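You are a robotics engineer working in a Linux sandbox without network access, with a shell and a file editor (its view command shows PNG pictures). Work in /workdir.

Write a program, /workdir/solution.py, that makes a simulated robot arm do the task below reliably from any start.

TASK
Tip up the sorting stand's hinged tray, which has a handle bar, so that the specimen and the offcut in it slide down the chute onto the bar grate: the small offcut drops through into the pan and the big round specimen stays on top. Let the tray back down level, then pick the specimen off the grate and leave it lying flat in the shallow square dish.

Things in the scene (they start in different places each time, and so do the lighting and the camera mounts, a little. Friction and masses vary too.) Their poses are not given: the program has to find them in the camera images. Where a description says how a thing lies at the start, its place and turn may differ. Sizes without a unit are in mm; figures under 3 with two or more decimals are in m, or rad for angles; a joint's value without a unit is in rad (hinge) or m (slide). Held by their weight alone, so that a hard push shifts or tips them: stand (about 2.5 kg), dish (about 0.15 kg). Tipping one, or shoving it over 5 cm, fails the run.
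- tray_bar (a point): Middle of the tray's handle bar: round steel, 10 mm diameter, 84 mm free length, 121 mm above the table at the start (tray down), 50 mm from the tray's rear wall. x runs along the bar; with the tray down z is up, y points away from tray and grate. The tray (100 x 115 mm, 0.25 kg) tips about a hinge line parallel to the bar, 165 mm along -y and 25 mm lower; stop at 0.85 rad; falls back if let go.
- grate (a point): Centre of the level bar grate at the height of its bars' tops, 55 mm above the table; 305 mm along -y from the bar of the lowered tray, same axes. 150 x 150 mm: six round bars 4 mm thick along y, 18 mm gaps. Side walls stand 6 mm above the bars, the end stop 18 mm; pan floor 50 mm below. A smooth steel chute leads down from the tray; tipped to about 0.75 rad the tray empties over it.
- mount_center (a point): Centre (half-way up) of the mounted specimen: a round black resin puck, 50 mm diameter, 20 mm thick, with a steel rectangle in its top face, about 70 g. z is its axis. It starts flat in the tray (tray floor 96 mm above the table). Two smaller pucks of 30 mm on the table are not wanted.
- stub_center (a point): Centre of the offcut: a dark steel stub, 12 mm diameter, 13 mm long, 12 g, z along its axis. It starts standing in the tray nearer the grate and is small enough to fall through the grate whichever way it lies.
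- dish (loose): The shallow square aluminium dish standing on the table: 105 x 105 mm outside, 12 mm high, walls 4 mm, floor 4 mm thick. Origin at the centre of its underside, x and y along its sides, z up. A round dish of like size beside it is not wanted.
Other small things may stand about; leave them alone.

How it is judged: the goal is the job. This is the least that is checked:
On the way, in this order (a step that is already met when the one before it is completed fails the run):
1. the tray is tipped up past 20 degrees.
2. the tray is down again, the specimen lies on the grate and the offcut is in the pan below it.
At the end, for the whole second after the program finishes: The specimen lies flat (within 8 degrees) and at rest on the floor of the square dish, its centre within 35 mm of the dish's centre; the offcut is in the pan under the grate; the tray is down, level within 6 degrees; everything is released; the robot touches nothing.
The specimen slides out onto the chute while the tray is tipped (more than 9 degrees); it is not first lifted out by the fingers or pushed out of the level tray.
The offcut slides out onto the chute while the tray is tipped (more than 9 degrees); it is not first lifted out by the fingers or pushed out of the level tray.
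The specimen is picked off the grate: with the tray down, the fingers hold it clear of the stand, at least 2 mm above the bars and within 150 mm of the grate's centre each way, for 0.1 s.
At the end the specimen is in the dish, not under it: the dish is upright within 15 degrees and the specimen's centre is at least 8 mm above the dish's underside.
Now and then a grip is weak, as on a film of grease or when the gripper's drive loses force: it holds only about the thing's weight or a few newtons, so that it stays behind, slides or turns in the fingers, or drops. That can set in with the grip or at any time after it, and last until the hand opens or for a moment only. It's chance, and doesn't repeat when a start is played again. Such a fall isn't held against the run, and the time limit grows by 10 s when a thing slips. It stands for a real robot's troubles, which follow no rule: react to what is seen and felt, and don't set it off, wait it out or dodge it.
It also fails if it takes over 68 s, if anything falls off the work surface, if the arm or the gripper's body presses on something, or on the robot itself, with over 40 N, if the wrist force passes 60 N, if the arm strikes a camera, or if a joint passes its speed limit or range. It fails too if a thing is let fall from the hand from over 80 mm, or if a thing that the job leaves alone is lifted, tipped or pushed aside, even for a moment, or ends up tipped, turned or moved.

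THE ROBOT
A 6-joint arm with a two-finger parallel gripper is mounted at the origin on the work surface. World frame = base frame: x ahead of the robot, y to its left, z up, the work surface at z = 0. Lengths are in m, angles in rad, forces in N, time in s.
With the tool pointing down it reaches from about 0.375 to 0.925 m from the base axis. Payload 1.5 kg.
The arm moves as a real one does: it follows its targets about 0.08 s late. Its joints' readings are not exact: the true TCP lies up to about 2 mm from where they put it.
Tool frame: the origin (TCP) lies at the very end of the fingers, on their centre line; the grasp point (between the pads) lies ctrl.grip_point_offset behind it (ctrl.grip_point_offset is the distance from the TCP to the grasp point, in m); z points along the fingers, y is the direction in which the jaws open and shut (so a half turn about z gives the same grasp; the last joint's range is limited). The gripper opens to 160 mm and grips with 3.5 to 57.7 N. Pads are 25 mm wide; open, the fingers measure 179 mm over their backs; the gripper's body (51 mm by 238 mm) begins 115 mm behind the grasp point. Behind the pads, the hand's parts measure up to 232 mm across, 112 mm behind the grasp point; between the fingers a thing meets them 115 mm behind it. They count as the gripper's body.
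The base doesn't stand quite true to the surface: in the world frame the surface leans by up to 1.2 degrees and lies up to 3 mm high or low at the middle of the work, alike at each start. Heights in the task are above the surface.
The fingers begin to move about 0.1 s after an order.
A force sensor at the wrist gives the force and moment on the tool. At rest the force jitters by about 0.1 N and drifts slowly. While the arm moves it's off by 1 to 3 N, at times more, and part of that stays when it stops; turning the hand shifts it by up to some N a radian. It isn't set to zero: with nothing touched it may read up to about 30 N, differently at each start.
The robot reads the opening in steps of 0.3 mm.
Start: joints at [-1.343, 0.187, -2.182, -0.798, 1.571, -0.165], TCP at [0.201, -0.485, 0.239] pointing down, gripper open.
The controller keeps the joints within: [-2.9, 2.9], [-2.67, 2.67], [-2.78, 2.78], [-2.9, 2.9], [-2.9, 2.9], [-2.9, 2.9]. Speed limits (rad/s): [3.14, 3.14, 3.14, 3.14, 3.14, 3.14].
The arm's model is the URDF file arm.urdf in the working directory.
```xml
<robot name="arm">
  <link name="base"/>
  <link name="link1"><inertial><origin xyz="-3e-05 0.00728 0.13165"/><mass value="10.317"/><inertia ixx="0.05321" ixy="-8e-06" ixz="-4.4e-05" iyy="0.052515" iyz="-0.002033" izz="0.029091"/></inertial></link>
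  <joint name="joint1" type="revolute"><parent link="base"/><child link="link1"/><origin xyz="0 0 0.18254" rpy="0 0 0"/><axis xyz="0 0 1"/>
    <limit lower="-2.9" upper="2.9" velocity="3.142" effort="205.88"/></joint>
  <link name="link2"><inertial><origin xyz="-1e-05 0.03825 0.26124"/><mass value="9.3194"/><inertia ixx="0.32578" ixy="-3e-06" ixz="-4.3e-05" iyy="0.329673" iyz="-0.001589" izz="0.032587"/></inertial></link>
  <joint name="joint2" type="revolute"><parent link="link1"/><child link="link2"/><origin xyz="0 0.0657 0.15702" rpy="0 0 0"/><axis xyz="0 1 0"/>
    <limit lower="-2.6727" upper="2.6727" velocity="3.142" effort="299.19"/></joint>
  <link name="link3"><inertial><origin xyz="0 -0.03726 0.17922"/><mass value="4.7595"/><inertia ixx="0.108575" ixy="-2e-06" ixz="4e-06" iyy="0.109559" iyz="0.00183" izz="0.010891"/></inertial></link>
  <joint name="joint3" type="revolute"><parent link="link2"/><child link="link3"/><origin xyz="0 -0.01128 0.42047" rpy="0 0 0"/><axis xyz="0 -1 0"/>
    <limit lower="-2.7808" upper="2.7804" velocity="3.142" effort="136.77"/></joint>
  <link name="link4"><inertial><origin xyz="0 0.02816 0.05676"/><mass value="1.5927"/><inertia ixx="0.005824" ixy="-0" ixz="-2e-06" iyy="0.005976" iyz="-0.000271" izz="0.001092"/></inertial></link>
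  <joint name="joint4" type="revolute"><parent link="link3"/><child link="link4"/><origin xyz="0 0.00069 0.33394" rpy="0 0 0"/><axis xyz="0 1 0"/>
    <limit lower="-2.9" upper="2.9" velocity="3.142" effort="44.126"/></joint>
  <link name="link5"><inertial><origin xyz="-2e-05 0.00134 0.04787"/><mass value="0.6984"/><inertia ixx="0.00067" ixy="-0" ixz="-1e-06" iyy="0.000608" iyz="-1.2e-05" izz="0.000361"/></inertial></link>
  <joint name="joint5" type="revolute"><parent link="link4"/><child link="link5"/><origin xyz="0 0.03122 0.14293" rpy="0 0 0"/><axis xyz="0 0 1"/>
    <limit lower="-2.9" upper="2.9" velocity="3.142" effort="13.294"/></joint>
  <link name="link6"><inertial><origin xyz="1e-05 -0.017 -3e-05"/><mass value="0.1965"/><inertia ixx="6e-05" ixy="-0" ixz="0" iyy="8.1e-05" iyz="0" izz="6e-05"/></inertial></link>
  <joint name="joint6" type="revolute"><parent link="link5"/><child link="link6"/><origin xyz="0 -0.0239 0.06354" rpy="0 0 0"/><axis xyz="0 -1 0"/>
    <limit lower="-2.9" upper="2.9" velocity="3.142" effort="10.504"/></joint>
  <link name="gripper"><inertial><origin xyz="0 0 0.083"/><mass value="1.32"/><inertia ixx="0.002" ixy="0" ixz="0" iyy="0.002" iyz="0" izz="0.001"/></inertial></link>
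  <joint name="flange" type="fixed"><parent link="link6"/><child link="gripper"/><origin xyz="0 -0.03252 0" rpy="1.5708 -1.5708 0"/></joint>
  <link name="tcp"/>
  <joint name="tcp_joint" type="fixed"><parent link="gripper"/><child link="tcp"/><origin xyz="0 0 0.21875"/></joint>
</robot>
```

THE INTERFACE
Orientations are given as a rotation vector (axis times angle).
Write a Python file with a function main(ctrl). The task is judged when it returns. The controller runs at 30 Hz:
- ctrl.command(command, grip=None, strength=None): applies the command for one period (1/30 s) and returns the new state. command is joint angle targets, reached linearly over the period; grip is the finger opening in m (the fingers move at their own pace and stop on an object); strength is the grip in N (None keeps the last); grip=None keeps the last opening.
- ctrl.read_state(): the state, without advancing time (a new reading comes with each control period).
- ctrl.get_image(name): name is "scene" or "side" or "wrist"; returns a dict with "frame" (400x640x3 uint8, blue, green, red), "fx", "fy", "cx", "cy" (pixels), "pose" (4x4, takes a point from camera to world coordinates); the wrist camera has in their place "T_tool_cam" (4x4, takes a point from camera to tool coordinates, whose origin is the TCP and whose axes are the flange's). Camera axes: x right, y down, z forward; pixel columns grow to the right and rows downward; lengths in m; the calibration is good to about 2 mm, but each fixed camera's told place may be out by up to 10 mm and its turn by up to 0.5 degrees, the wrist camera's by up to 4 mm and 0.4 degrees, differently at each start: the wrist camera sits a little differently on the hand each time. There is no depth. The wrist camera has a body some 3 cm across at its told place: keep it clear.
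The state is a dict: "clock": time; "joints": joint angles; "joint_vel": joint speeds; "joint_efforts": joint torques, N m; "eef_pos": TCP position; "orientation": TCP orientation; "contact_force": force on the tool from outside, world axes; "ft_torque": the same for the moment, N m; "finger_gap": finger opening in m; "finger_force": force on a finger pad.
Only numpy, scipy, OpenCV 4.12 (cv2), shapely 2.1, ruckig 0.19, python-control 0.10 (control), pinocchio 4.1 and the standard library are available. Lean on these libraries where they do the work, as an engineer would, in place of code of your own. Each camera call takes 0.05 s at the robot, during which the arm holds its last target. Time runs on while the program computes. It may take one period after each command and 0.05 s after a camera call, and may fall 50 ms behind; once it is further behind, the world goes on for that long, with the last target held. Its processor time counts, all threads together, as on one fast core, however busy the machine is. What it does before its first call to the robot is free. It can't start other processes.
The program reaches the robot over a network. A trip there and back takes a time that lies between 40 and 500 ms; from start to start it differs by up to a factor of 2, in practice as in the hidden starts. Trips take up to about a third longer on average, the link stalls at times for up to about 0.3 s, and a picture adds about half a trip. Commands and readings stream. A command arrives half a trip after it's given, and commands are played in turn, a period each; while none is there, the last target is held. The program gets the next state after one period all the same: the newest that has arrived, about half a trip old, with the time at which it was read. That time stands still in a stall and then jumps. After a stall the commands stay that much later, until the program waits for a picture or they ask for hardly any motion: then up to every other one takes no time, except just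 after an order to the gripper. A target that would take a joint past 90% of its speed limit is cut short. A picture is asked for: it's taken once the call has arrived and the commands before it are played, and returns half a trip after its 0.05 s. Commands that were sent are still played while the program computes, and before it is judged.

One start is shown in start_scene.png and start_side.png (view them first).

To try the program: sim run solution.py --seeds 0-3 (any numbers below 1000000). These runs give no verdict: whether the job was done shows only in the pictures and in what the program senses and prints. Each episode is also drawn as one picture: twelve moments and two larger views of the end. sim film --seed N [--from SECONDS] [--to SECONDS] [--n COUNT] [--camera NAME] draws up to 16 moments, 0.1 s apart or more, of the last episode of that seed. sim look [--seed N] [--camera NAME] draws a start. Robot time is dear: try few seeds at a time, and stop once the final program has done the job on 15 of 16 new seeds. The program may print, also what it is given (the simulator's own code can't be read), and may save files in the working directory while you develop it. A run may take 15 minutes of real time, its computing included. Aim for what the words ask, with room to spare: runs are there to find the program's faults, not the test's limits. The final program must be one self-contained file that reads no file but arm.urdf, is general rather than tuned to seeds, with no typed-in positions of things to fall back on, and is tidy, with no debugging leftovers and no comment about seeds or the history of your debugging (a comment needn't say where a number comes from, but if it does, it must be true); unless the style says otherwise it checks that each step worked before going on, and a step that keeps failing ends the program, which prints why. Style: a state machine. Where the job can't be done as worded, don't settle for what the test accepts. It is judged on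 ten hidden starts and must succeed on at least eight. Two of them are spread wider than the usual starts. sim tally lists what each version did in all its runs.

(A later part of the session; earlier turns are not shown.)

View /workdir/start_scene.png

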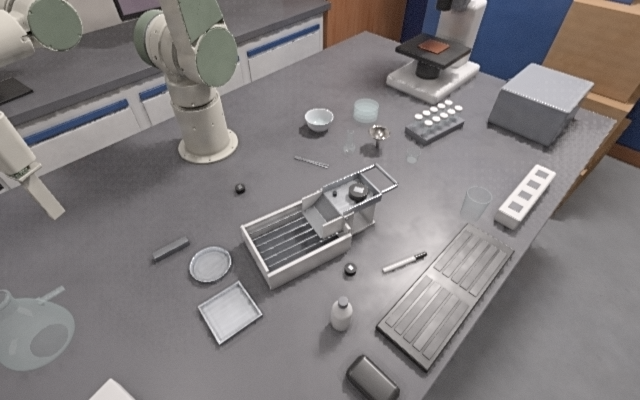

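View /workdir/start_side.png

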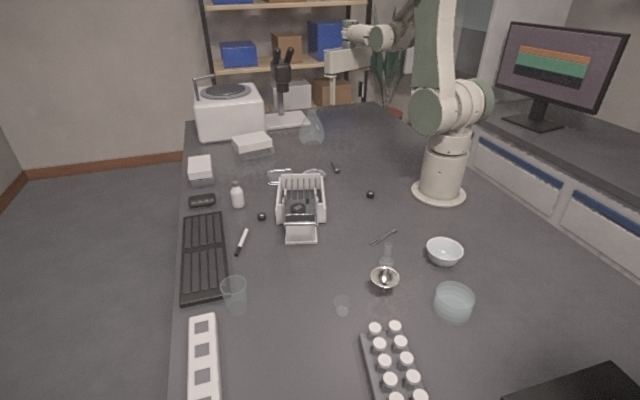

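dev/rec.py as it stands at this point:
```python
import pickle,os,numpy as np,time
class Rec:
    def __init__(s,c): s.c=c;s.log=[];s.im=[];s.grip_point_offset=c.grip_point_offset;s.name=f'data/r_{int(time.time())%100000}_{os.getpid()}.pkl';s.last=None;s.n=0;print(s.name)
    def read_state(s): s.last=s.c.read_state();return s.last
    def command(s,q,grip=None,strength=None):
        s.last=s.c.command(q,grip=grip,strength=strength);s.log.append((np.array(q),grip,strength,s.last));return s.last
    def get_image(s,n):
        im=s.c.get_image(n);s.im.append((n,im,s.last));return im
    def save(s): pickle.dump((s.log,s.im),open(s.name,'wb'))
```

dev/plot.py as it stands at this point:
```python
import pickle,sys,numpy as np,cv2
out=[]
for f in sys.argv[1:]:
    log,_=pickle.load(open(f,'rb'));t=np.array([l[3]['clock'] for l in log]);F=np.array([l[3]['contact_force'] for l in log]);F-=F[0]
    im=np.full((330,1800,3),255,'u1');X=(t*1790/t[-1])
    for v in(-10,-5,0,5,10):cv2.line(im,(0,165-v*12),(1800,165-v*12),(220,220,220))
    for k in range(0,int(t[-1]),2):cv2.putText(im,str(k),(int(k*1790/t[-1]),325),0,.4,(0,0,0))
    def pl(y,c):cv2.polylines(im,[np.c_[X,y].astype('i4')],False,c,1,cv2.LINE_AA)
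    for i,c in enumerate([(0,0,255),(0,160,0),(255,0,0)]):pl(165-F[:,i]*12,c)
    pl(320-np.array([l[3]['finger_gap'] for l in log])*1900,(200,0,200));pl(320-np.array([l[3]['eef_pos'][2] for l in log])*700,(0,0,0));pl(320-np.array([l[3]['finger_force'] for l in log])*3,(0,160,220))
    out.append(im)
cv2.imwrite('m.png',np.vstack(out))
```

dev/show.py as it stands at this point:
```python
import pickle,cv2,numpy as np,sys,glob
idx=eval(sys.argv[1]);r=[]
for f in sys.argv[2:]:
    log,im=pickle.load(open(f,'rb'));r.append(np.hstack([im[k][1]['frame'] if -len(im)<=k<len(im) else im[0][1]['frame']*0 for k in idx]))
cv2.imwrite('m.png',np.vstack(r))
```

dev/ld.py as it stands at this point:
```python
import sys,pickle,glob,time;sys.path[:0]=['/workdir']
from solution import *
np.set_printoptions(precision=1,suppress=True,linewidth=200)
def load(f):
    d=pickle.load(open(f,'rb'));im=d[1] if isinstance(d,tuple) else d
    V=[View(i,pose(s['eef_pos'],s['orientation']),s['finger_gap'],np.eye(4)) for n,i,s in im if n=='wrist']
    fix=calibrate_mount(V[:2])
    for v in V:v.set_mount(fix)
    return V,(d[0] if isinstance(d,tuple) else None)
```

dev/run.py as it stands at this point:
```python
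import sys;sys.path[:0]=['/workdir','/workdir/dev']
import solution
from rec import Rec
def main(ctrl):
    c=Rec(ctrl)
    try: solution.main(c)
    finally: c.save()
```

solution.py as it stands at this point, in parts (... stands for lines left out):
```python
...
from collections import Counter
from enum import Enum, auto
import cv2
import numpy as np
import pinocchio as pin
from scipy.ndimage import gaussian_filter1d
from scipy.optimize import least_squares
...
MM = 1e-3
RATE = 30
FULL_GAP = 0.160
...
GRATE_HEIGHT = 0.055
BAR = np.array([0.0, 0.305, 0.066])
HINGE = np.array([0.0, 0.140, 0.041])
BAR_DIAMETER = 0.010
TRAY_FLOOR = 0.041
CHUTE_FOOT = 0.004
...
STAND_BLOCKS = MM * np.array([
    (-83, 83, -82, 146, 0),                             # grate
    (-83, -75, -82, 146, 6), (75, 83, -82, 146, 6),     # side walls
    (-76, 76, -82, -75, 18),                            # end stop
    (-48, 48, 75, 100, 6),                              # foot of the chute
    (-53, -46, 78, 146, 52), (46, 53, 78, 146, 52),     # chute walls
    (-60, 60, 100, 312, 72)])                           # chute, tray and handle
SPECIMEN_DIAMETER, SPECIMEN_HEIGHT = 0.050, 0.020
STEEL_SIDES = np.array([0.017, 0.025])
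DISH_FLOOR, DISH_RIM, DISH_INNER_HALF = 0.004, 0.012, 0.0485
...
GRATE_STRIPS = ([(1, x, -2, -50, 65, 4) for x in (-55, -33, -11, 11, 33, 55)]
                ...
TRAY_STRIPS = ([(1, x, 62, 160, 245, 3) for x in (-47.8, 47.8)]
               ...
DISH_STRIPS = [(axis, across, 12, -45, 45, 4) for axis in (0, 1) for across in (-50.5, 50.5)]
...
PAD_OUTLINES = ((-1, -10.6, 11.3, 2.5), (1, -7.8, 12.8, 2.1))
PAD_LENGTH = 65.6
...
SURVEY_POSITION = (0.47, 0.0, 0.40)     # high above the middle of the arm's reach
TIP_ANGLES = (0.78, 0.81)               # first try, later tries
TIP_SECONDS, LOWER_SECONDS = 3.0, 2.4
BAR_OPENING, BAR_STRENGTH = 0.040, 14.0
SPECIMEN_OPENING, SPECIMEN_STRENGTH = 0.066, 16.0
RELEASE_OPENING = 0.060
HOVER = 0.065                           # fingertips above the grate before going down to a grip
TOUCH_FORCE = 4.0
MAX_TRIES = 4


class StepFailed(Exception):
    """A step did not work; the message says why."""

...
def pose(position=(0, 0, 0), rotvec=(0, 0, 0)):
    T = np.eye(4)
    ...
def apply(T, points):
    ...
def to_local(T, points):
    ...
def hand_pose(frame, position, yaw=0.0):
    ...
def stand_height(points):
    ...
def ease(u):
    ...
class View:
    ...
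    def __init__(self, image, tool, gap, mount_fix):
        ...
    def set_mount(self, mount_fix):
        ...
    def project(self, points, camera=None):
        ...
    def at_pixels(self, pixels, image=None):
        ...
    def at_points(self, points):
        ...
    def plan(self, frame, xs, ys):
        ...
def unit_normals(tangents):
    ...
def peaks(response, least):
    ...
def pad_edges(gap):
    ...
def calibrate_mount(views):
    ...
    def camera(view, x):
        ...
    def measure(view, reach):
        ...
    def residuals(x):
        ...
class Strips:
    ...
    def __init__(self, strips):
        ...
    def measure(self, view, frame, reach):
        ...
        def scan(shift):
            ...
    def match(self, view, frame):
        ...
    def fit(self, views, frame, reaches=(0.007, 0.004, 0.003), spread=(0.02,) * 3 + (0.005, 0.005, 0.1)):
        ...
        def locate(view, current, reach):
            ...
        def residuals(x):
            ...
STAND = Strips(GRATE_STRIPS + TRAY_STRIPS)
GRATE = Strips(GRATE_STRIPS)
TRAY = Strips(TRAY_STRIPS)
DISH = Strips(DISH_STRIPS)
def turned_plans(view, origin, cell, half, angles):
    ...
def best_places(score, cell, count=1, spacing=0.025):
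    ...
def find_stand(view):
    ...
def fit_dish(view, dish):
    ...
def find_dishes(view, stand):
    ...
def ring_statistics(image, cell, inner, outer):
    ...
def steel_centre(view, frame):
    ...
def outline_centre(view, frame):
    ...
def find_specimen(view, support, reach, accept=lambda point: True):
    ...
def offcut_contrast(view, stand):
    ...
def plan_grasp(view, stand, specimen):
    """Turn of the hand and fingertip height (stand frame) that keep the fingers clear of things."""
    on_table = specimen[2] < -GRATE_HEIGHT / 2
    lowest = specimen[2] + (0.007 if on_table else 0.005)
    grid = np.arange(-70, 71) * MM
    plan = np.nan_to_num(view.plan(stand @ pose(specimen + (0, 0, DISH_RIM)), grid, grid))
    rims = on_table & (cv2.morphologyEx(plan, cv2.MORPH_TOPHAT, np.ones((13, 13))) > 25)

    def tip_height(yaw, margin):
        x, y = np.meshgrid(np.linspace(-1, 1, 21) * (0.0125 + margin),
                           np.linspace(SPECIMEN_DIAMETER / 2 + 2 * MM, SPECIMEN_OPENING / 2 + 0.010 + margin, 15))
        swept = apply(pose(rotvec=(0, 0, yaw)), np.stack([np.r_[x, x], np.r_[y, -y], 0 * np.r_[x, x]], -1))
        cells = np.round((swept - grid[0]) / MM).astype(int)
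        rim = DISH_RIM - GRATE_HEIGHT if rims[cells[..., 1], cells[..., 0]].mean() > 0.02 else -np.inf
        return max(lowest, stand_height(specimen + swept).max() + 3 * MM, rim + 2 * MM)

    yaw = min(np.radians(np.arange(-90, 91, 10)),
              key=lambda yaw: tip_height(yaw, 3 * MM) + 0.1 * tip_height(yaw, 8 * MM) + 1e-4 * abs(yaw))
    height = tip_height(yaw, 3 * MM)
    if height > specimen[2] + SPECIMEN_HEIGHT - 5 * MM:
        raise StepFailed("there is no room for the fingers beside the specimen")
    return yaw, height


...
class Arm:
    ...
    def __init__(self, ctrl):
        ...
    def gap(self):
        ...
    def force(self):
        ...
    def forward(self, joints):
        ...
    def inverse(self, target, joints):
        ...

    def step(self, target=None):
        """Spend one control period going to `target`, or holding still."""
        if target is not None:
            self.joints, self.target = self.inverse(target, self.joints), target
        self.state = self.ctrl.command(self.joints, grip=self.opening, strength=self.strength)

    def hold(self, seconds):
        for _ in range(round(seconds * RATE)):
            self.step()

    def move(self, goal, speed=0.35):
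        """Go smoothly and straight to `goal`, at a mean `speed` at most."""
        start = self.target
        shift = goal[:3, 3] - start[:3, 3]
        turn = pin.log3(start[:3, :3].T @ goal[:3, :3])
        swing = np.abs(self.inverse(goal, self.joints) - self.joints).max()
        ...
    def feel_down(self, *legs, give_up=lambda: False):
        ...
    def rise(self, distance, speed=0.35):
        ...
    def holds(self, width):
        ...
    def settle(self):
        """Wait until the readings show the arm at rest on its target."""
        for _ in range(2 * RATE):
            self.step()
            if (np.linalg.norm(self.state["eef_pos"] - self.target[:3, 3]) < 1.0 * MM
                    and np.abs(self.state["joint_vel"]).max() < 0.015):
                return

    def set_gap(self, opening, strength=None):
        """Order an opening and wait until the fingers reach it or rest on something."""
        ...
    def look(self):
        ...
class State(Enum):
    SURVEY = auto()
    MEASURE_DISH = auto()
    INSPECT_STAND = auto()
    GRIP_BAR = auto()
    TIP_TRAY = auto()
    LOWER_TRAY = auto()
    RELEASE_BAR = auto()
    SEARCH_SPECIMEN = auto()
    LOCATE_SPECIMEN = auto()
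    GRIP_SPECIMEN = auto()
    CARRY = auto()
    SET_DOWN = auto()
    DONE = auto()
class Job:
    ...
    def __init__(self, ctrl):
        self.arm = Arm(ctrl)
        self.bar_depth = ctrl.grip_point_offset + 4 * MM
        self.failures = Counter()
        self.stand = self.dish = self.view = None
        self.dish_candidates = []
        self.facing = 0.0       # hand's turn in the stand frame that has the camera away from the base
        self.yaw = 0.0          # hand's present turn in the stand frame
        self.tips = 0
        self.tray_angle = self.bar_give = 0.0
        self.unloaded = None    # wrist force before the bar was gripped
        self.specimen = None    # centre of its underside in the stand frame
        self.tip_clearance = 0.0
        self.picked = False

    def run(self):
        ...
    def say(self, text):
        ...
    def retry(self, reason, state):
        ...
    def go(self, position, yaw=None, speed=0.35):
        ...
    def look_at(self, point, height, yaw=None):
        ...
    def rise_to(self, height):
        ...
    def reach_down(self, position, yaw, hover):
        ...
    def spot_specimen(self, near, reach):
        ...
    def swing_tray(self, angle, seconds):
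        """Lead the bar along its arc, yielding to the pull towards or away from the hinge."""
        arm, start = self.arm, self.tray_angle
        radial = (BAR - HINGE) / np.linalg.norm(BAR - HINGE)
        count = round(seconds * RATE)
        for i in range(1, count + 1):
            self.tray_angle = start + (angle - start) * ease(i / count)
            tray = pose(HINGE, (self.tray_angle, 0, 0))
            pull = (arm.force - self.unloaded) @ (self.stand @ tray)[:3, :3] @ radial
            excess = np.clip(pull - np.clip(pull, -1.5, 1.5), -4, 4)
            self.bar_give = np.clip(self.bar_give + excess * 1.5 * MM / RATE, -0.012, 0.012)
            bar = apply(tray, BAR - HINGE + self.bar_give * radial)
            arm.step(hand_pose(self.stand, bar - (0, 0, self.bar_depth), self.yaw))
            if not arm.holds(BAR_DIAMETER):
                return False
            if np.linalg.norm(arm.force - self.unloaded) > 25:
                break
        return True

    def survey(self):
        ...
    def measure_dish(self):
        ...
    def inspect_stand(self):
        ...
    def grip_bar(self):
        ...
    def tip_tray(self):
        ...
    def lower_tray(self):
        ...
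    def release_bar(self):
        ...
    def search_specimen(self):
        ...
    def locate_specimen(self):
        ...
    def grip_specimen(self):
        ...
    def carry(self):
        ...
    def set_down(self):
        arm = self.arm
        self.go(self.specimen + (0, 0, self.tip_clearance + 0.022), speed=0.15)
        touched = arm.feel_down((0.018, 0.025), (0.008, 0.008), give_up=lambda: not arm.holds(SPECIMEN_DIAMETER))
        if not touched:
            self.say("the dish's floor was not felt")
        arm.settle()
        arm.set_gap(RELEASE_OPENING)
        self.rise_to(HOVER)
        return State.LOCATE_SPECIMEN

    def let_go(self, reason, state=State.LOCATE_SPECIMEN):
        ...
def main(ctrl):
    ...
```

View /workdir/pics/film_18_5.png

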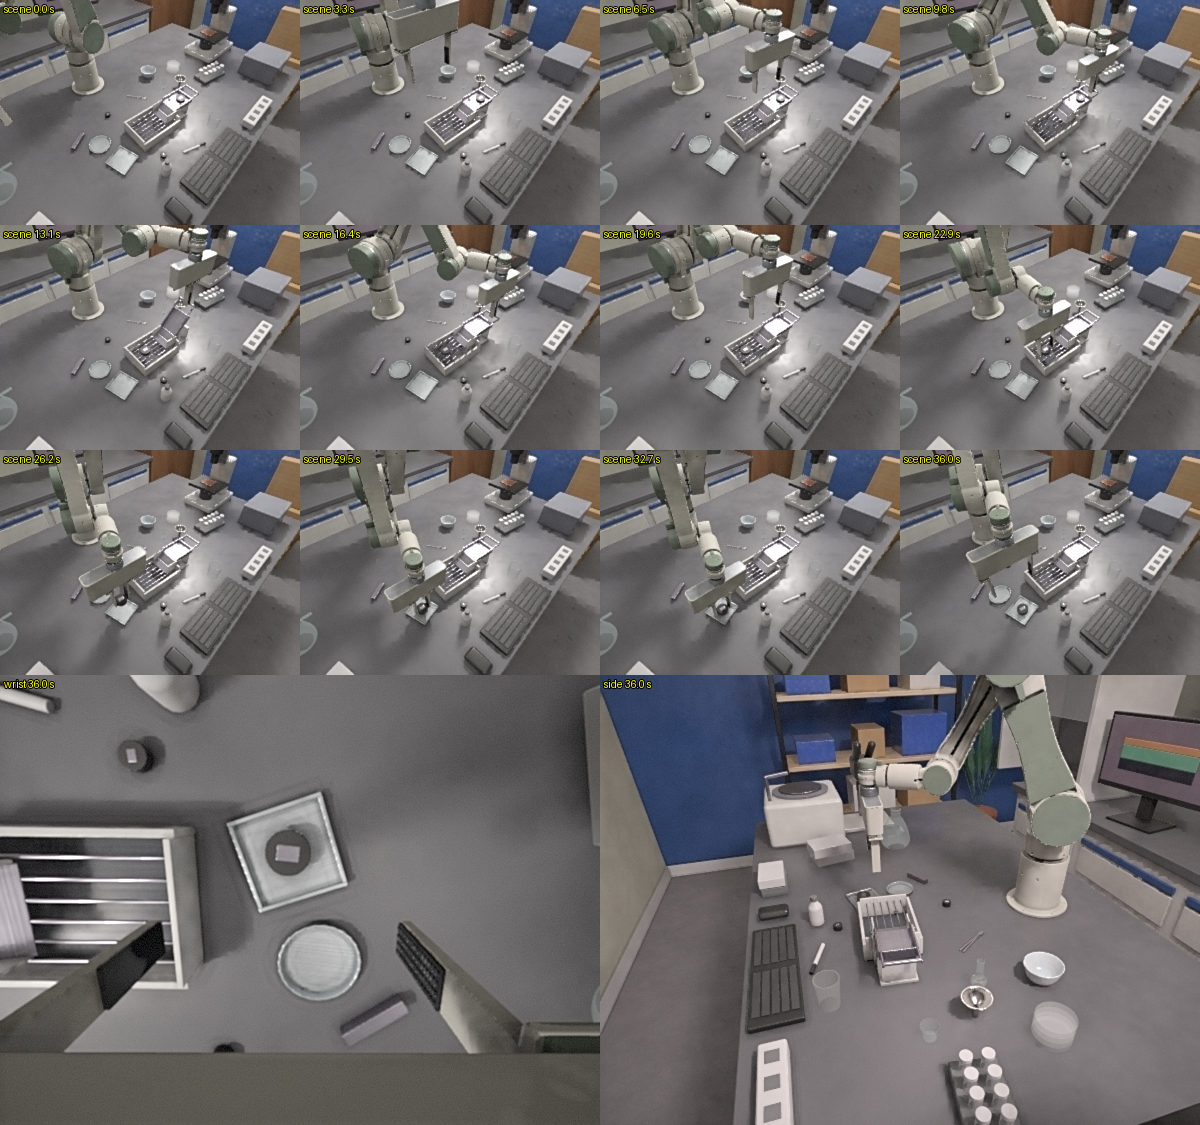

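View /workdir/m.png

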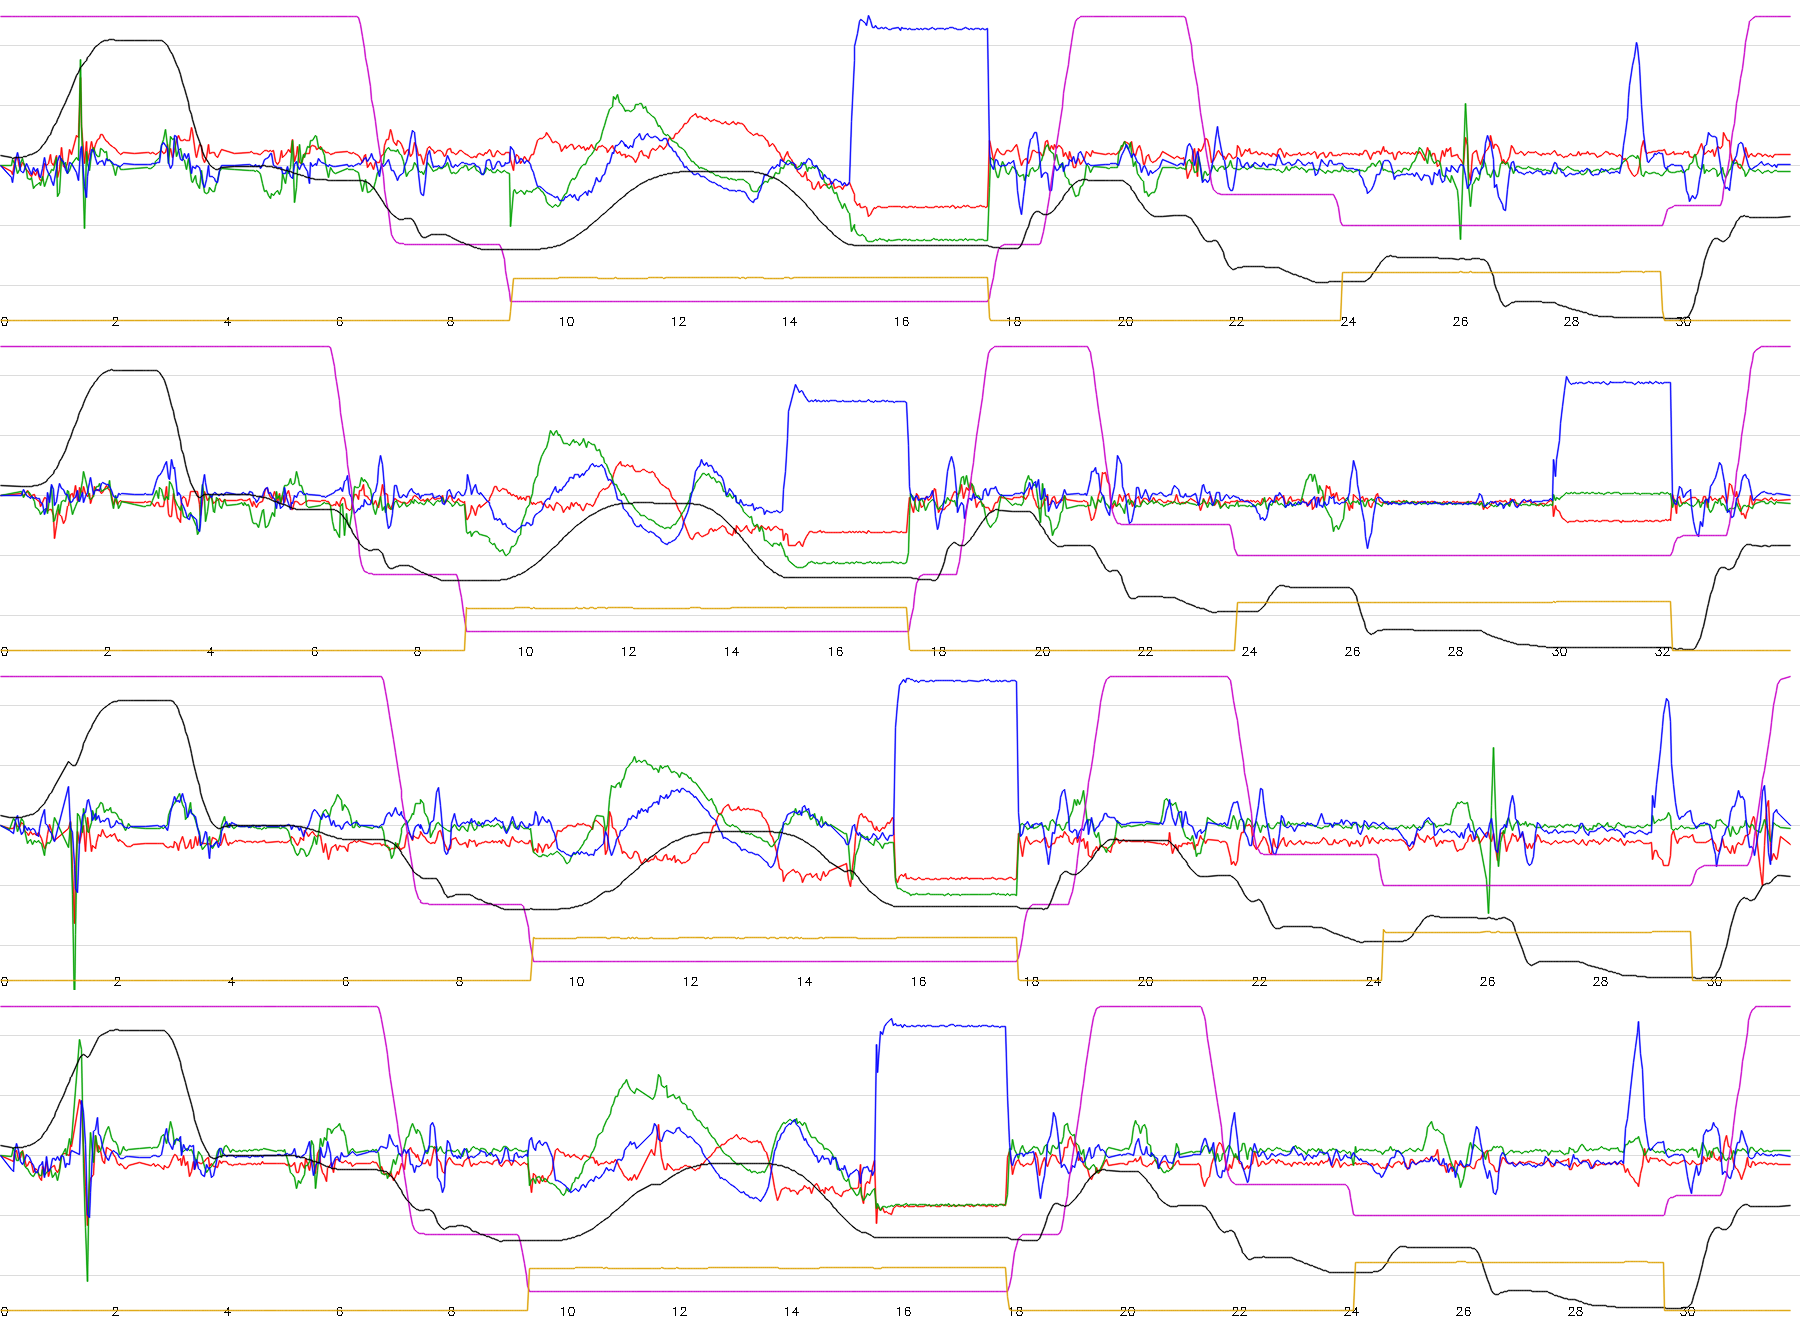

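```bash
cd /workdir; python - <<'E'
s=open('solution.py').read()
def rep(a,b):
    global s
    assert s.count(a)==1,a
    s=s.replace(a,b)
rep('''        for _ in range(2 * RATE):
            self.step()
            if (np.linalg.norm(self.state["eef_pos"] - self.target[:3, 3]) < 1.0 * MM
                    and np.abs(self.state["joint_vel"]).max() < 0.015):
                return
''','''        quiet = 0
        for _ in range(2 * RATE):
            self.step()
            error = np.linalg.norm(self.state["eef_pos"] - self.target[:3, 3])
            quiet = quiet + 1 if np.abs(self.state["joint_vel"]).max() < 0.015 and error < 5 * MM else 0
            if quiet >= (1 if error < MM else 8):
                return
''')
rep('''    def hold(self, seconds):
        for _ in range(round(seconds * RATE)):
            self.step()

''','')
rep('''            if np.linalg.norm(arm.force - self.unloaded) > 25:
                break
''','''            landed = angle < start and self.tray_angle < 0.15 and load[2] > TOUCH_FORCE
            if landed or np.linalg.norm(load) > JAM_FORCE:
                break
''')
rep('''            pull = (arm.force - self.unloaded) @ (self.stand @ tray)[:3, :3] @ radial
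''','''            load = (arm.force - self.unloaded) @ self.stand[:3, :3]
            pull = load @ tray[:3, :3] @ radial
''')
rep("TOUCH_FORCE = 4.0","TOUCH_FORCE, JAM_FORCE = 4.0, 25.0")
rep("ctrl.grip_point_offset + 4 * MM","ctrl.grip_point_offset + 8 * MM")
rep("(0.008, 0.008)","(0.011, 0.008)")
rep('''    height = tip_height(yaw, 3 * MM)
    if height > specimen[2] + SPECIMEN_HEIGHT - 5 * MM:
        raise StepFailed("there is no room for the fingers beside the specimen")
    return yaw, height
''','''    return yaw, tip_height(yaw, 3 * MM)
''')
open('solution.py','w').write(s)
E
cat > dev/drop.py <<'E'
import sys;sys.path[:0]=['/workdir','/workdir/dev']
import solution,numpy as np
from rec import Rec
def make(tray,ydrop):
  def main(ctrl):
    c=Rec(ctrl);job=solution.Job(c);cmd=c.command;st=dict(n=0,tray=tray,puck=ydrop)
    def command(q,grip=None,strength=None):
        if grip==0 and st['n']==0:
            if st['tray'] and job.arm.holds(.01) and job.tray_angle>st['tray']: st.update(n=12,g=.05,tray=None);print('>> drop tray')
            if st['puck'] is not None and job.picked:
                p=solution.to_local(job.stand,job.arm.target[:3,3]);d=np.linalg.norm((job.arm.target-job.dish)[:2,3])
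                if (p[1]<st['puck'] if st['puck']<0 else d<st['puck']): st.update(n=8,g=.06,puck=None);print('>> drop puck',p,d)
        if st['n']: st['n']-=1;grip=st['g']
        return cmd(q,grip=grip,strength=strength)
    c.command=command
    try: job.run()
    finally: c.save()
  return main
E
mk(){ echo "import sys;sys.path[:0]=['/workdir/dev']
import drop
main=drop.make($2,$3)" > dev/$1.py; }; mk d1 0.2 -0.055; mk d2 0.45 0.09; mk d3 None 0.13
mkdir -p data/b; mv data/r_* data/b; sim run dev/d1.py --seeds 8,9; sim run dev/d2.py --seeds 10,11
```

```text
seed 8: ran (53.04 s, 0.18 s of it while the program computed)
  peaks (forces smoothed over 0.04 s; joint_speed as a share of its limit): {'wrist_N': 11.41, 'joint_speed': 0.59}
  printed:
    data/r_18044_15842.pkl
      0.0 s  SURVEY
      2.5 s  MEASURE_DISH
      4.5 s  INSPECT_STAND
      6.5 s  GRIP_BAR
      9.8 s  TIP_TRAY
    >> drop tray
     11.2 s  the bar slipped out: trying again
     11.2 s  RELEASE_BAR
     12.9 s  INSPECT_STAND
     14.5 s  GRIP_BAR
     17.9 s  TIP_TRAY
     21.7 s  LOWER_TRAY
     23.8 s  RELEASE_BAR
     26.8 s  INSPECT_STAND
     28.4 s  LOCATE_SPECIMEN
     29.7 s  GRIP_SPECIMEN
     33.4 s  CARRY
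    >> drop puck [ 0.01276372 -0.05590664  0.04      ] 0.26436877729555974
     36.7 s  the specimen dropped on the way: trying again
     36.7 s  SEARCH_SPECIMEN
     38.5 s  LOCATE_SPECIMEN
     40.3 s  the specimen is 274 mm from the dish's centre
     40.3 s  the specimen is not in the dish: trying again
     40.3 s  GRIP_SPECIMEN
     44.4 s  CARRY
     46.7 s  SET_DOWN
     50.4 s  LOCATE_SPECIMEN
     51.7 s  the specimen is 4 mm from the dish's centre
     51.7 s  done: the specimen lies in the square dish
seed 9: ran (59.67 s, 0.17 s of it while the program computed)
  peaks (forces smoothed over 0.04 s; joint_speed as a share of its limit): {'wrist_N': 14.05, 'joint_speed': 0.61}
  printed:
    data/r_18043_15843.pkl
      0.0 s  SURVEY
      2.4 s  MEASURE_DISH
      7.1 s  INSPECT_STAND
      9.0 s  GRIP_BAR
     12.1 s  TIP_TRAY
    >> drop tray
     13.5 s  the bar slipped out: trying again
     13.5 s  RELEASE_BAR
     14.9 s  INSPECT_STAND
     16.2 s  GRIP_BAR
     19.3 s  TIP_TRAY
     23.1 s  LOWER_TRAY
     25.5 s  RELEASE_BAR
     26.5 s  INSPECT_STAND
     28.2 s  LOCATE_SPECIMEN
     29.6 s  GRIP_SPECIMEN
     33.2 s  CARRY
    >> drop puck [-0.0092807 -0.0562129  0.04     ] 0.3185526345437091
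     37.0 s  the specimen dropped on the way: trying again
     37.0 s  SEARCH_SPECIMEN
     38.9 s  LOCATE_SPECIMEN
     40.7 s  the specimen is 326 mm from the dish's centre
     40.7 s  the specimen is not in the dish: trying again
     40.7 s  GRIP_SPECIMEN
     44.4 s  CARRY
     46.2 s  the specimen stayed behind: trying again
     46.2 s  LOCATE_SPECIMEN
     47.5 s  the specimen is 325 mm from the dish's centre
     47.5 s  the specimen is not in the dish: trying again
     47.5 s  GRIP_SPECIMEN
     50.4 s  CARRY
     52.9 s  SET_DOWN
     57.0 s  LOCATE_SPECIMEN
     58.3 s  the specimen is 6 mm from the dish's centre
     58.3 s  done: the specimen lies in the square dish
seed 8 drawn, picture: /workdir/pics/film_20_8.png
seed 9 drawn, picture: /workdir/pics/film_20_9.png
2 run
seed 10: ran (27.1 s, 0.26 s of it while the program computed)
  peaks (forces smoothed over 0.04 s; joint_speed as a share of its limit): {'wrist_N': 12.56, 'joint_speed': 0.58}
  printed:
    data/r_18250_18173.pkl
      0.0 s  SURVEY
      2.5 s  MEASURE_DISH
      4.7 s  INSPECT_STAND
      6.5 s  GRIP_BAR
      9.6 s  TIP_TRAY
    >> drop tray
     11.5 s  the bar slipped out: trying again
     11.5 s  RELEASE_BAR
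     13.1 s  INSPECT_STAND
     14.4 s  LOCATE_SPECIMEN
     15.7 s  GRIP_SPECIMEN
     19.1 s  CARRY
    >> drop puck [ 0.12972704 -0.03158376  0.04      ] 0.08128518953847541
     22.0 s  the specimen dropped on the way: trying again
     22.0 s  SEARCH_SPECIMEN
     23.8 s  LOCATE_SPECIMEN
     25.7 s  the specimen is 13 mm from the dish's centre
     25.7 s  done: the specimen lies in the square dish
seed 11: ran (26.4 s, 0.25 s of it while the program computed)
  peaks (forces smoothed over 0.04 s; joint_speed as a share of its limit): {'wrist_N': 4.24, 'joint_speed': 0.48}
  printed:
    data/r_18250_18172.pkl
      0.0 s  SURVEY
      2.5 s  MEASURE_DISH
      4.4 s  INSPECT_STAND
      6.1 s  GRIP_BAR
      9.2 s  TIP_TRAY
    >> drop tray
     11.1 s  the bar slipped out: trying again
     11.1 s  RELEASE_BAR
     12.5 s  INSPECT_STAND
     13.7 s  LOCATE_SPECIMEN
     15.1 s  GRIP_SPECIMEN
     18.2 s  CARRY
    >> drop puck [ 0.02799217 -0.14634321  0.04      ] 0.08000332832533963
     21.1 s  the specimen dropped on the way: trying again
     21.1 s  SEARCH_SPECIMEN
     23.1 s  LOCATE_SPECIMEN
     25.0 s  the specimen is 12 mm from the dish's centre
     25.0 s  done: the specimen lies in the square dish
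seed 10 drawn, picture: /workdir/pics/film_22_10.png
seed 11 drawn, picture: /workdir/pics/film_22_11.png
2 run
```

```bash
cd /workdir; python dev/plot.py data/r_*; mv m.png m2.png; python dev/show.py "(1,-3,-2,-1)" data/r_*
```

View /workdir/m.png

View /workdir/m2.png

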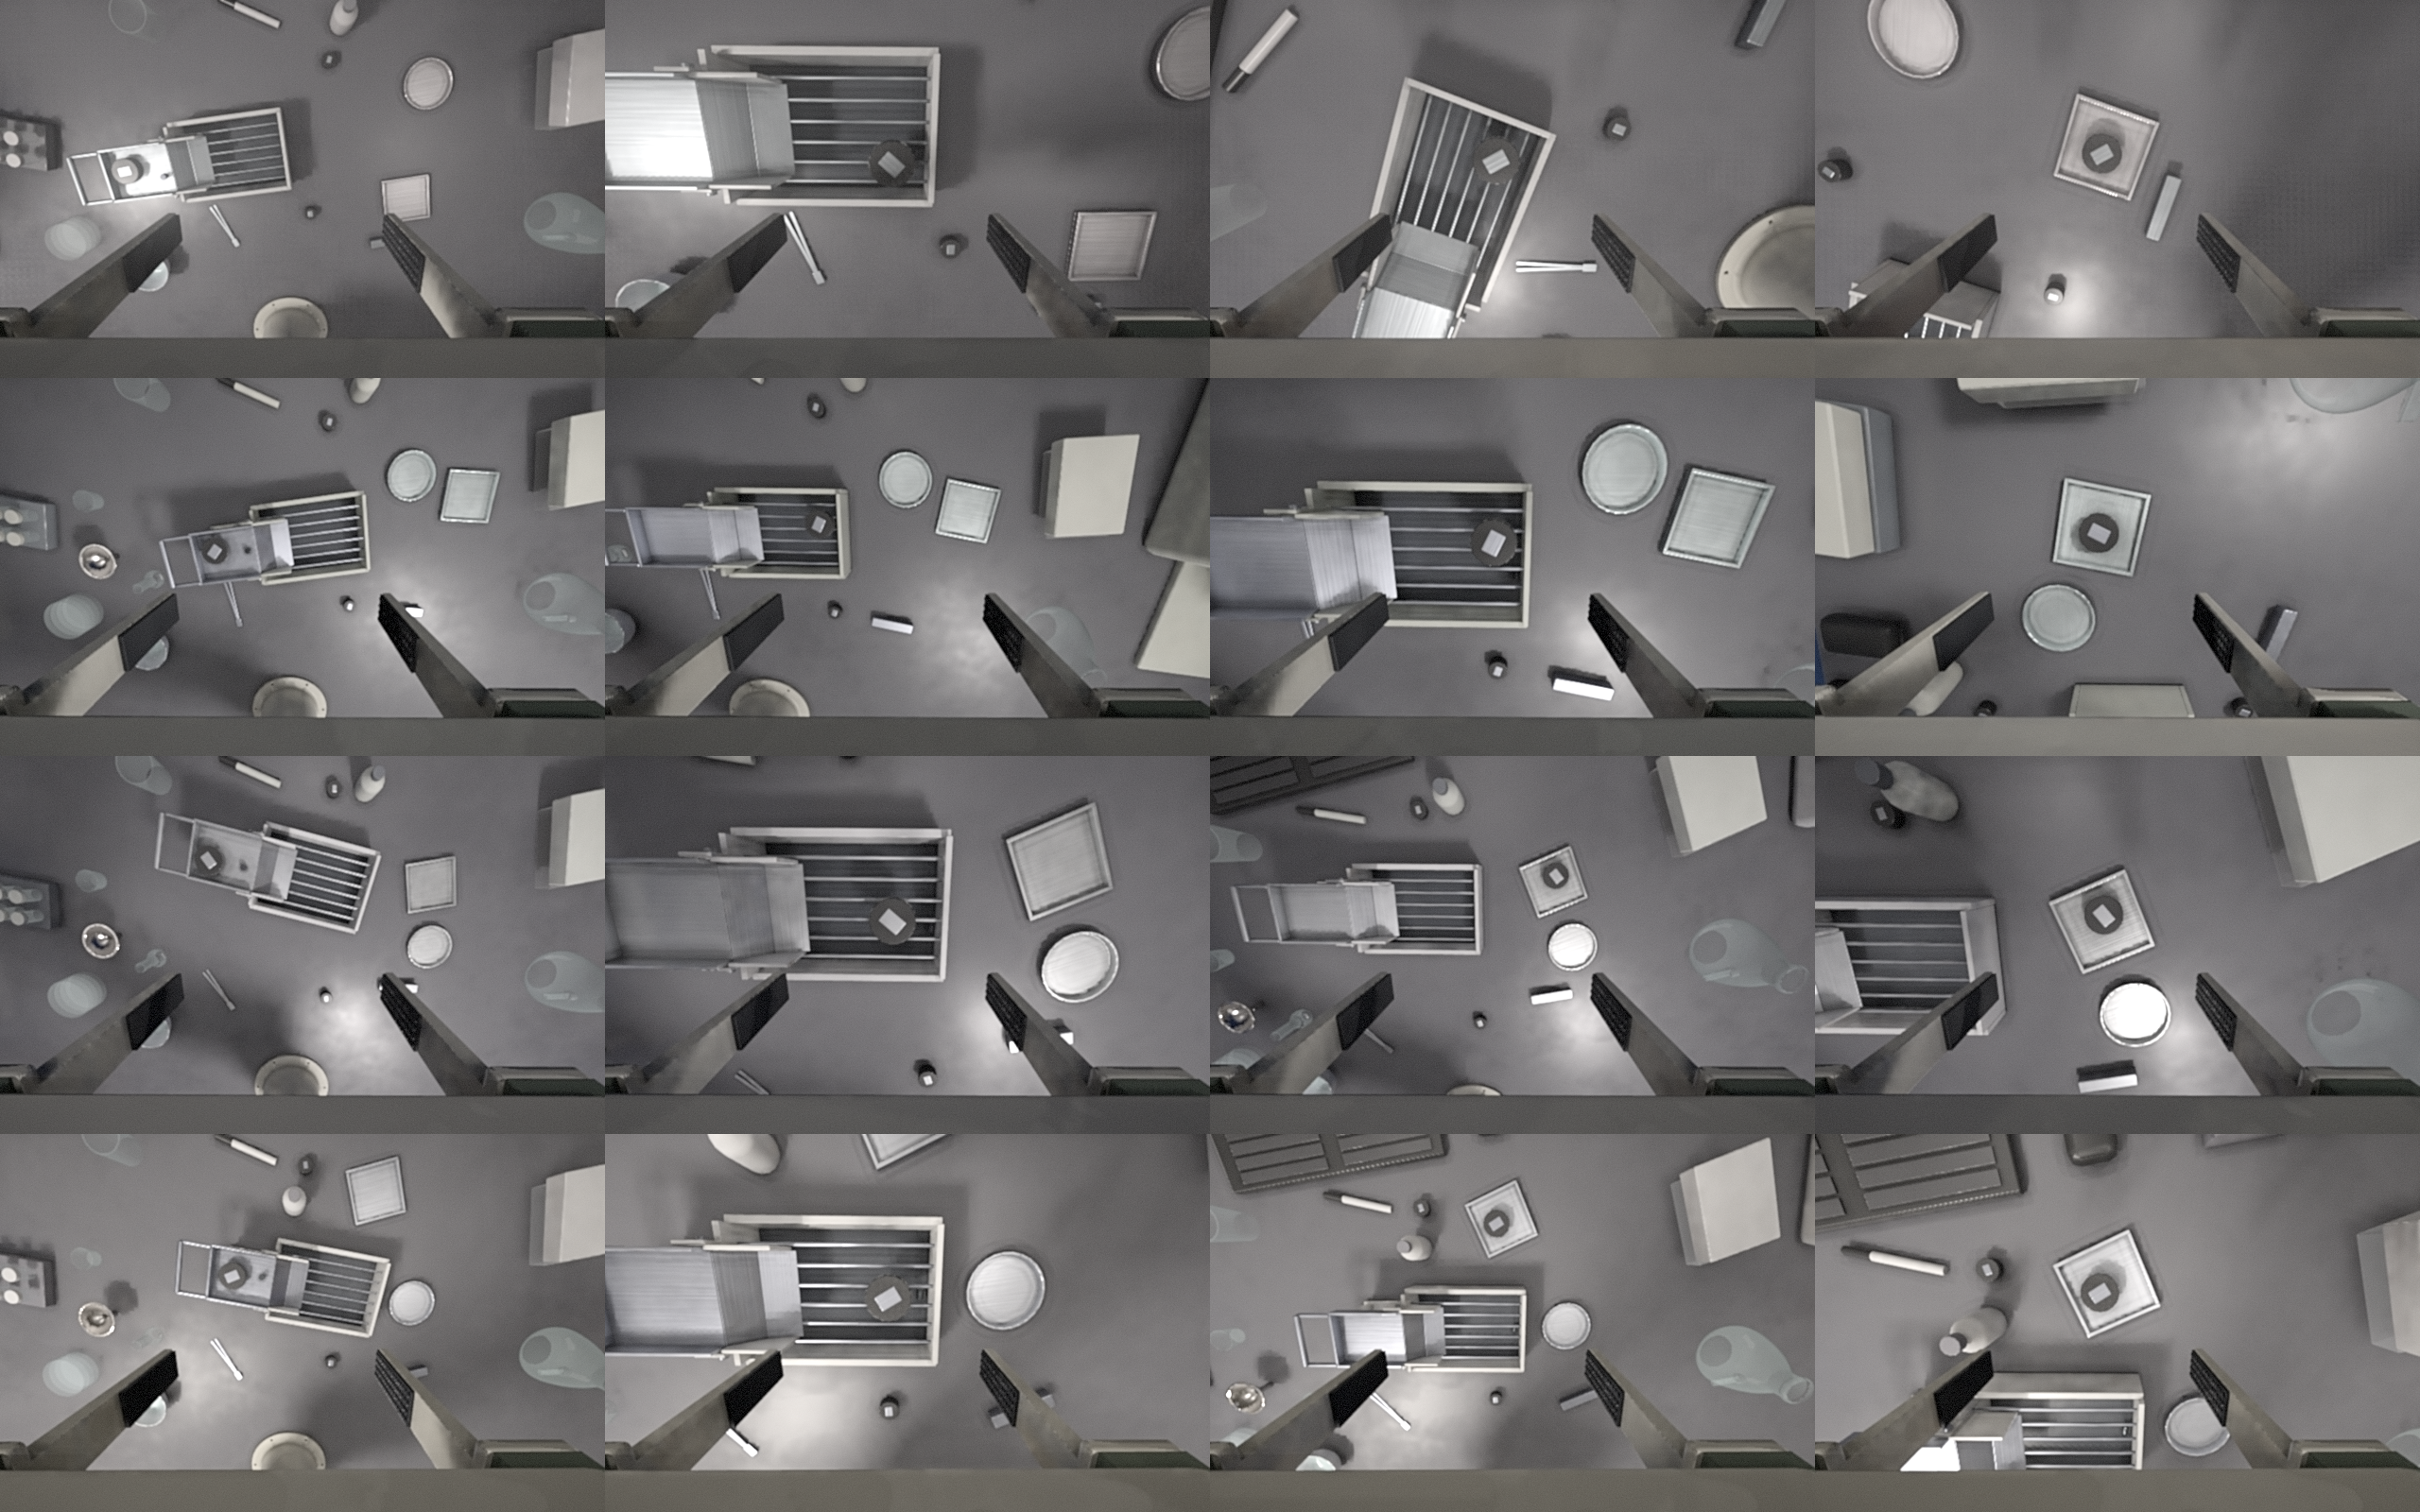

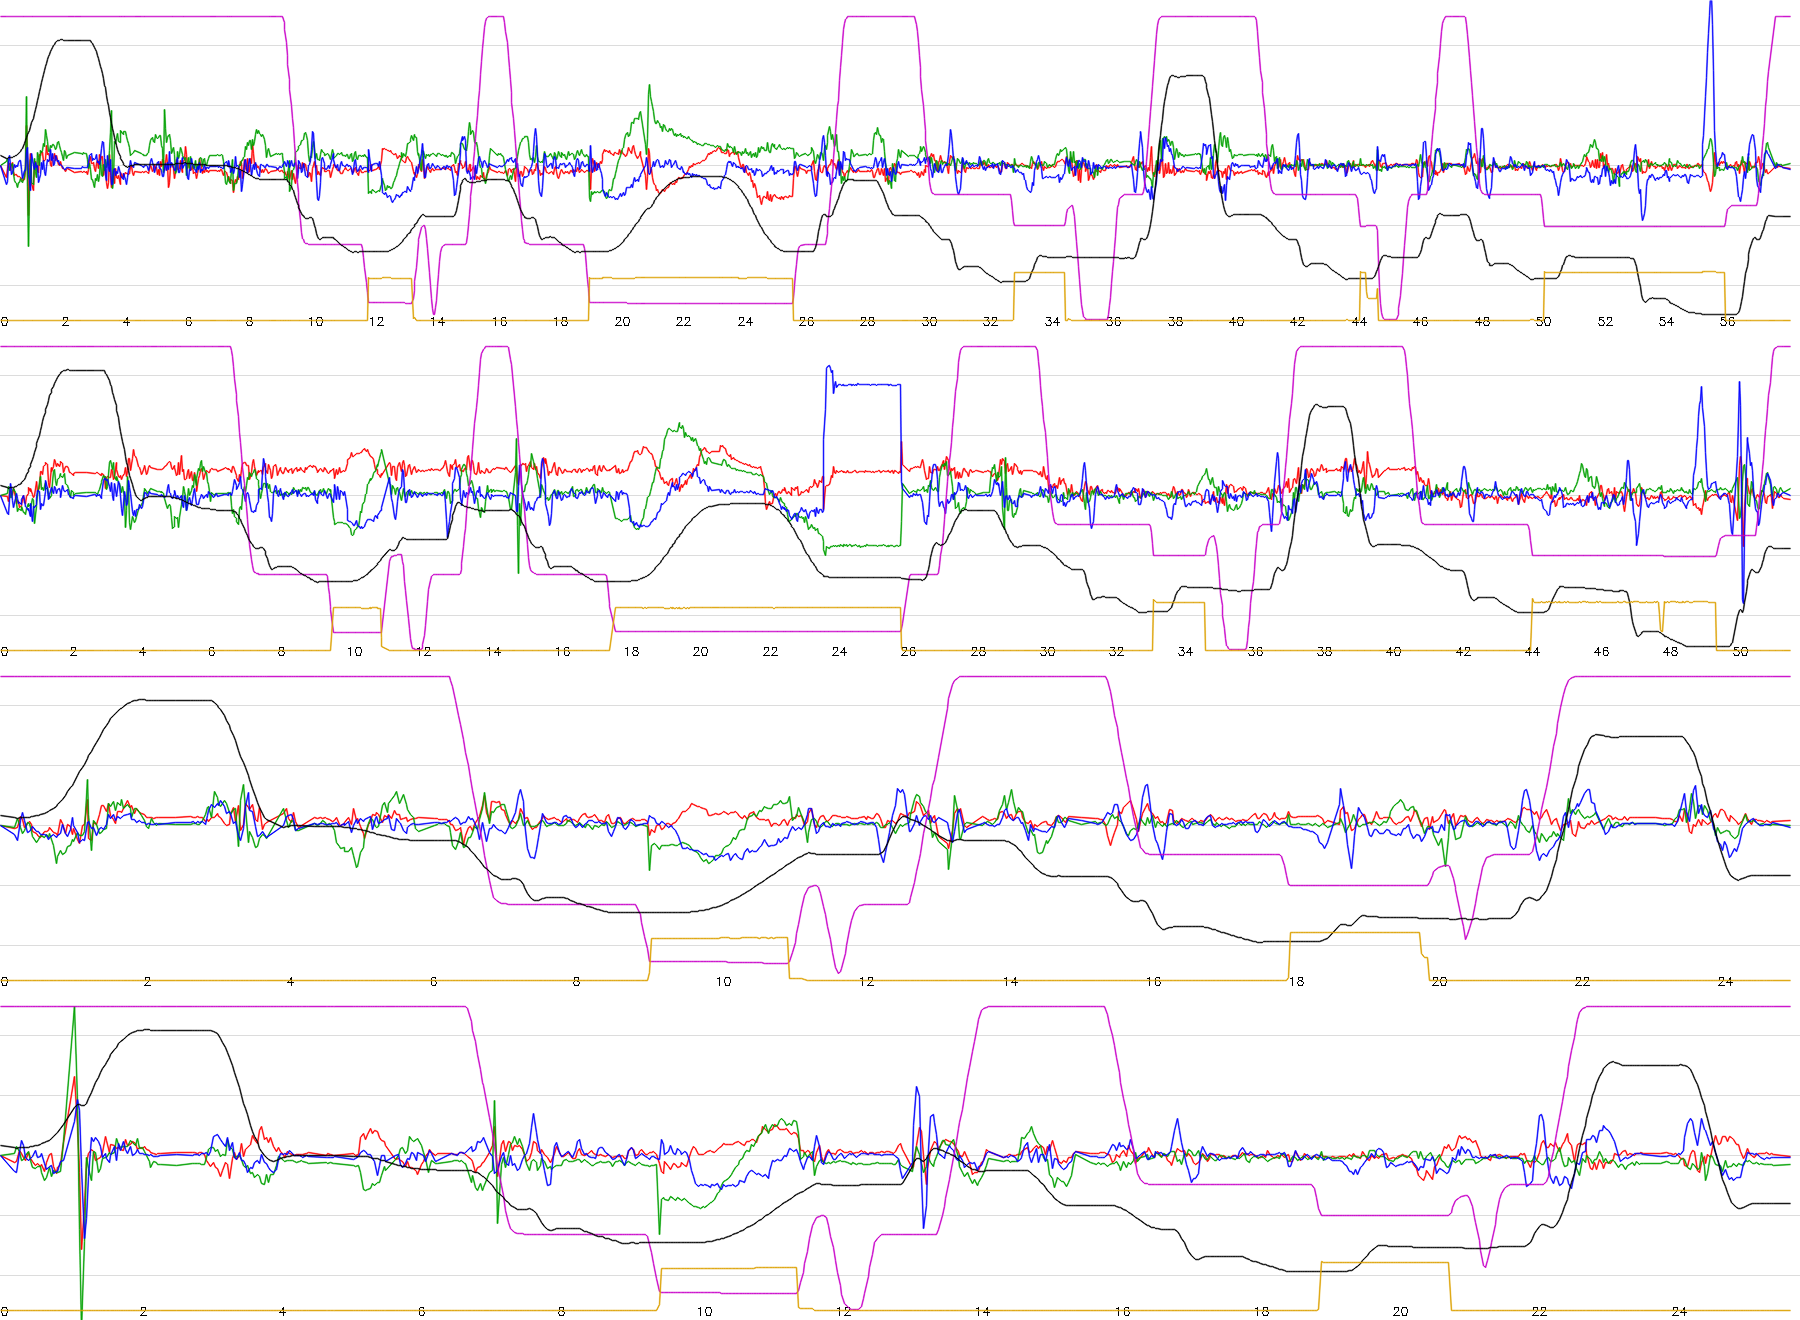

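```bash
cd /workdir; cat > dev/t9.py <<'E'
from ld import *
V,log=load('data/r_18250_18173.pkl')
def tri(obs):
    rs=[]
    for v,px in obs:
        d=v.camera[:3,:3]@np.r_[(np.array(px)-v.centre)/v.focal,1];rs.append((v.camera[:3,3],d/np.linalg.norm(d)))
    A=sum(np.eye(3)-np.outer(d,d) for c,d in rs);B=sum((np.eye(3)-np.outer(d,d))@c for c,d in rs);return np.linalg.solve(A,B)*1e3
print(tri([(V[1],(309,61)),(V[-2],(206,119.6)),(V[-1],(144,222))]),find_stand(V[1])[:3,3]*1e3)
for f in sorted(glob.glob('data/r_*')+glob.glob('data/[ab]/r_*')):
    V,log=load(f);ref=calibrate_mount(V[:5] if V[3].gap>.15 else V[:3]);m=V[0].told_mount
    pts=np.array([[0,0,0],[.04,0,.1]])
    e=lambda x:(apply(m@x@np.linalg.inv(m@ref),pts)-pts).ravel()*1e3
    print(e(calibrate_mount(V[:1])),e(calibrate_mount(V[:2])),e(calibrate_mount([V[0],V[2]])))
E
python dev/t9.py
```

```text
[654.8  -9.6  87.4] [ 476.6 -106.5   49.1]
[ 0.1 -0.1 -0.   0.1 -0.3 -0. ] [ 0.  -0.  -0.   0.  -0.1 -0. ] [ 0.  -0.  -0.   0.  -0.1 -0. ]
[-0.  -0.1 -0.  -0.3 -0.4  0.1] [ 0. -0. -0.  0. -0. -0.] [-0.  -0.   0.  -0.2 -0.2  0.1]
[-0.  -1.  -2.2 -0.2 -1.  -2.1] [-0.1  0.   0.1 -0.1  0.1  0.1] [-0.1 -0.   0.  -0.4 -0.1  0.1]
[-0.3  0.   0.  -0.4  0.1  0.1] [-0.1  0.  -0.  -0.   0.1 -0. ] [-0.1 -0.   0.1 -0.2  0.   0.1]
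[-0.1  0.  -0.1 -0.4 -0.1  0. ] [-0.1  0.   0.  -0.2 -0.1  0.1] [-0.1  0.  -0.  -0.4  0.1  0.1]
[ 0.1 -0.  -0.1  0.2 -0.3 -0.1] [ 0.1 -0.  -0.   0.2 -0.1 -0.1] [ 0.  -0.  -0.1  0.1 -0.1 -0.1]
[-0.  -0.1 -0.1 -0.2 -0.3 -0. ] [ 0.   0.  -0.  -0.  -0.1 -0. ] [-0.  -0.1 -0.1 -0.2 -0.1 -0. ]
[-0.2 -0.1  0.  -0.5 -0.   0.1] [-0.1 -0.   0.  -0.1 -0.1  0. ] [-0.1 -0.  -0.  -0.2  0.   0. ]
[-0.   0.   0.   0.1  0.1 -0. ] [-0.   0.  -0.   0.1 -0.  -0.1] [-0.  -0.   0.   0.   0.1  0. ]
[ 0.1  0.1 -0.   0.3  0.1 -0.1] [ 0.1  0.  -0.1  0.2  0.  -0.1] [0.  0.  0.  0.1 0.1 0. ]
[ 0.   0.  -0.1 -0.   0.2 -0.1] [ 0.1 -0.  -0.   0.2 -0.  -0.1] [-0.  -0.  -0.1 -0.1  0.1 -0. ]
[-0.  -0.1  0.1 -0.3 -0.6  0.2] [ 0.  -0.   0.  -0.1 -0.2  0. ] [ 0.  -0.1  0.  -0.1 -0.4  0. ]
```

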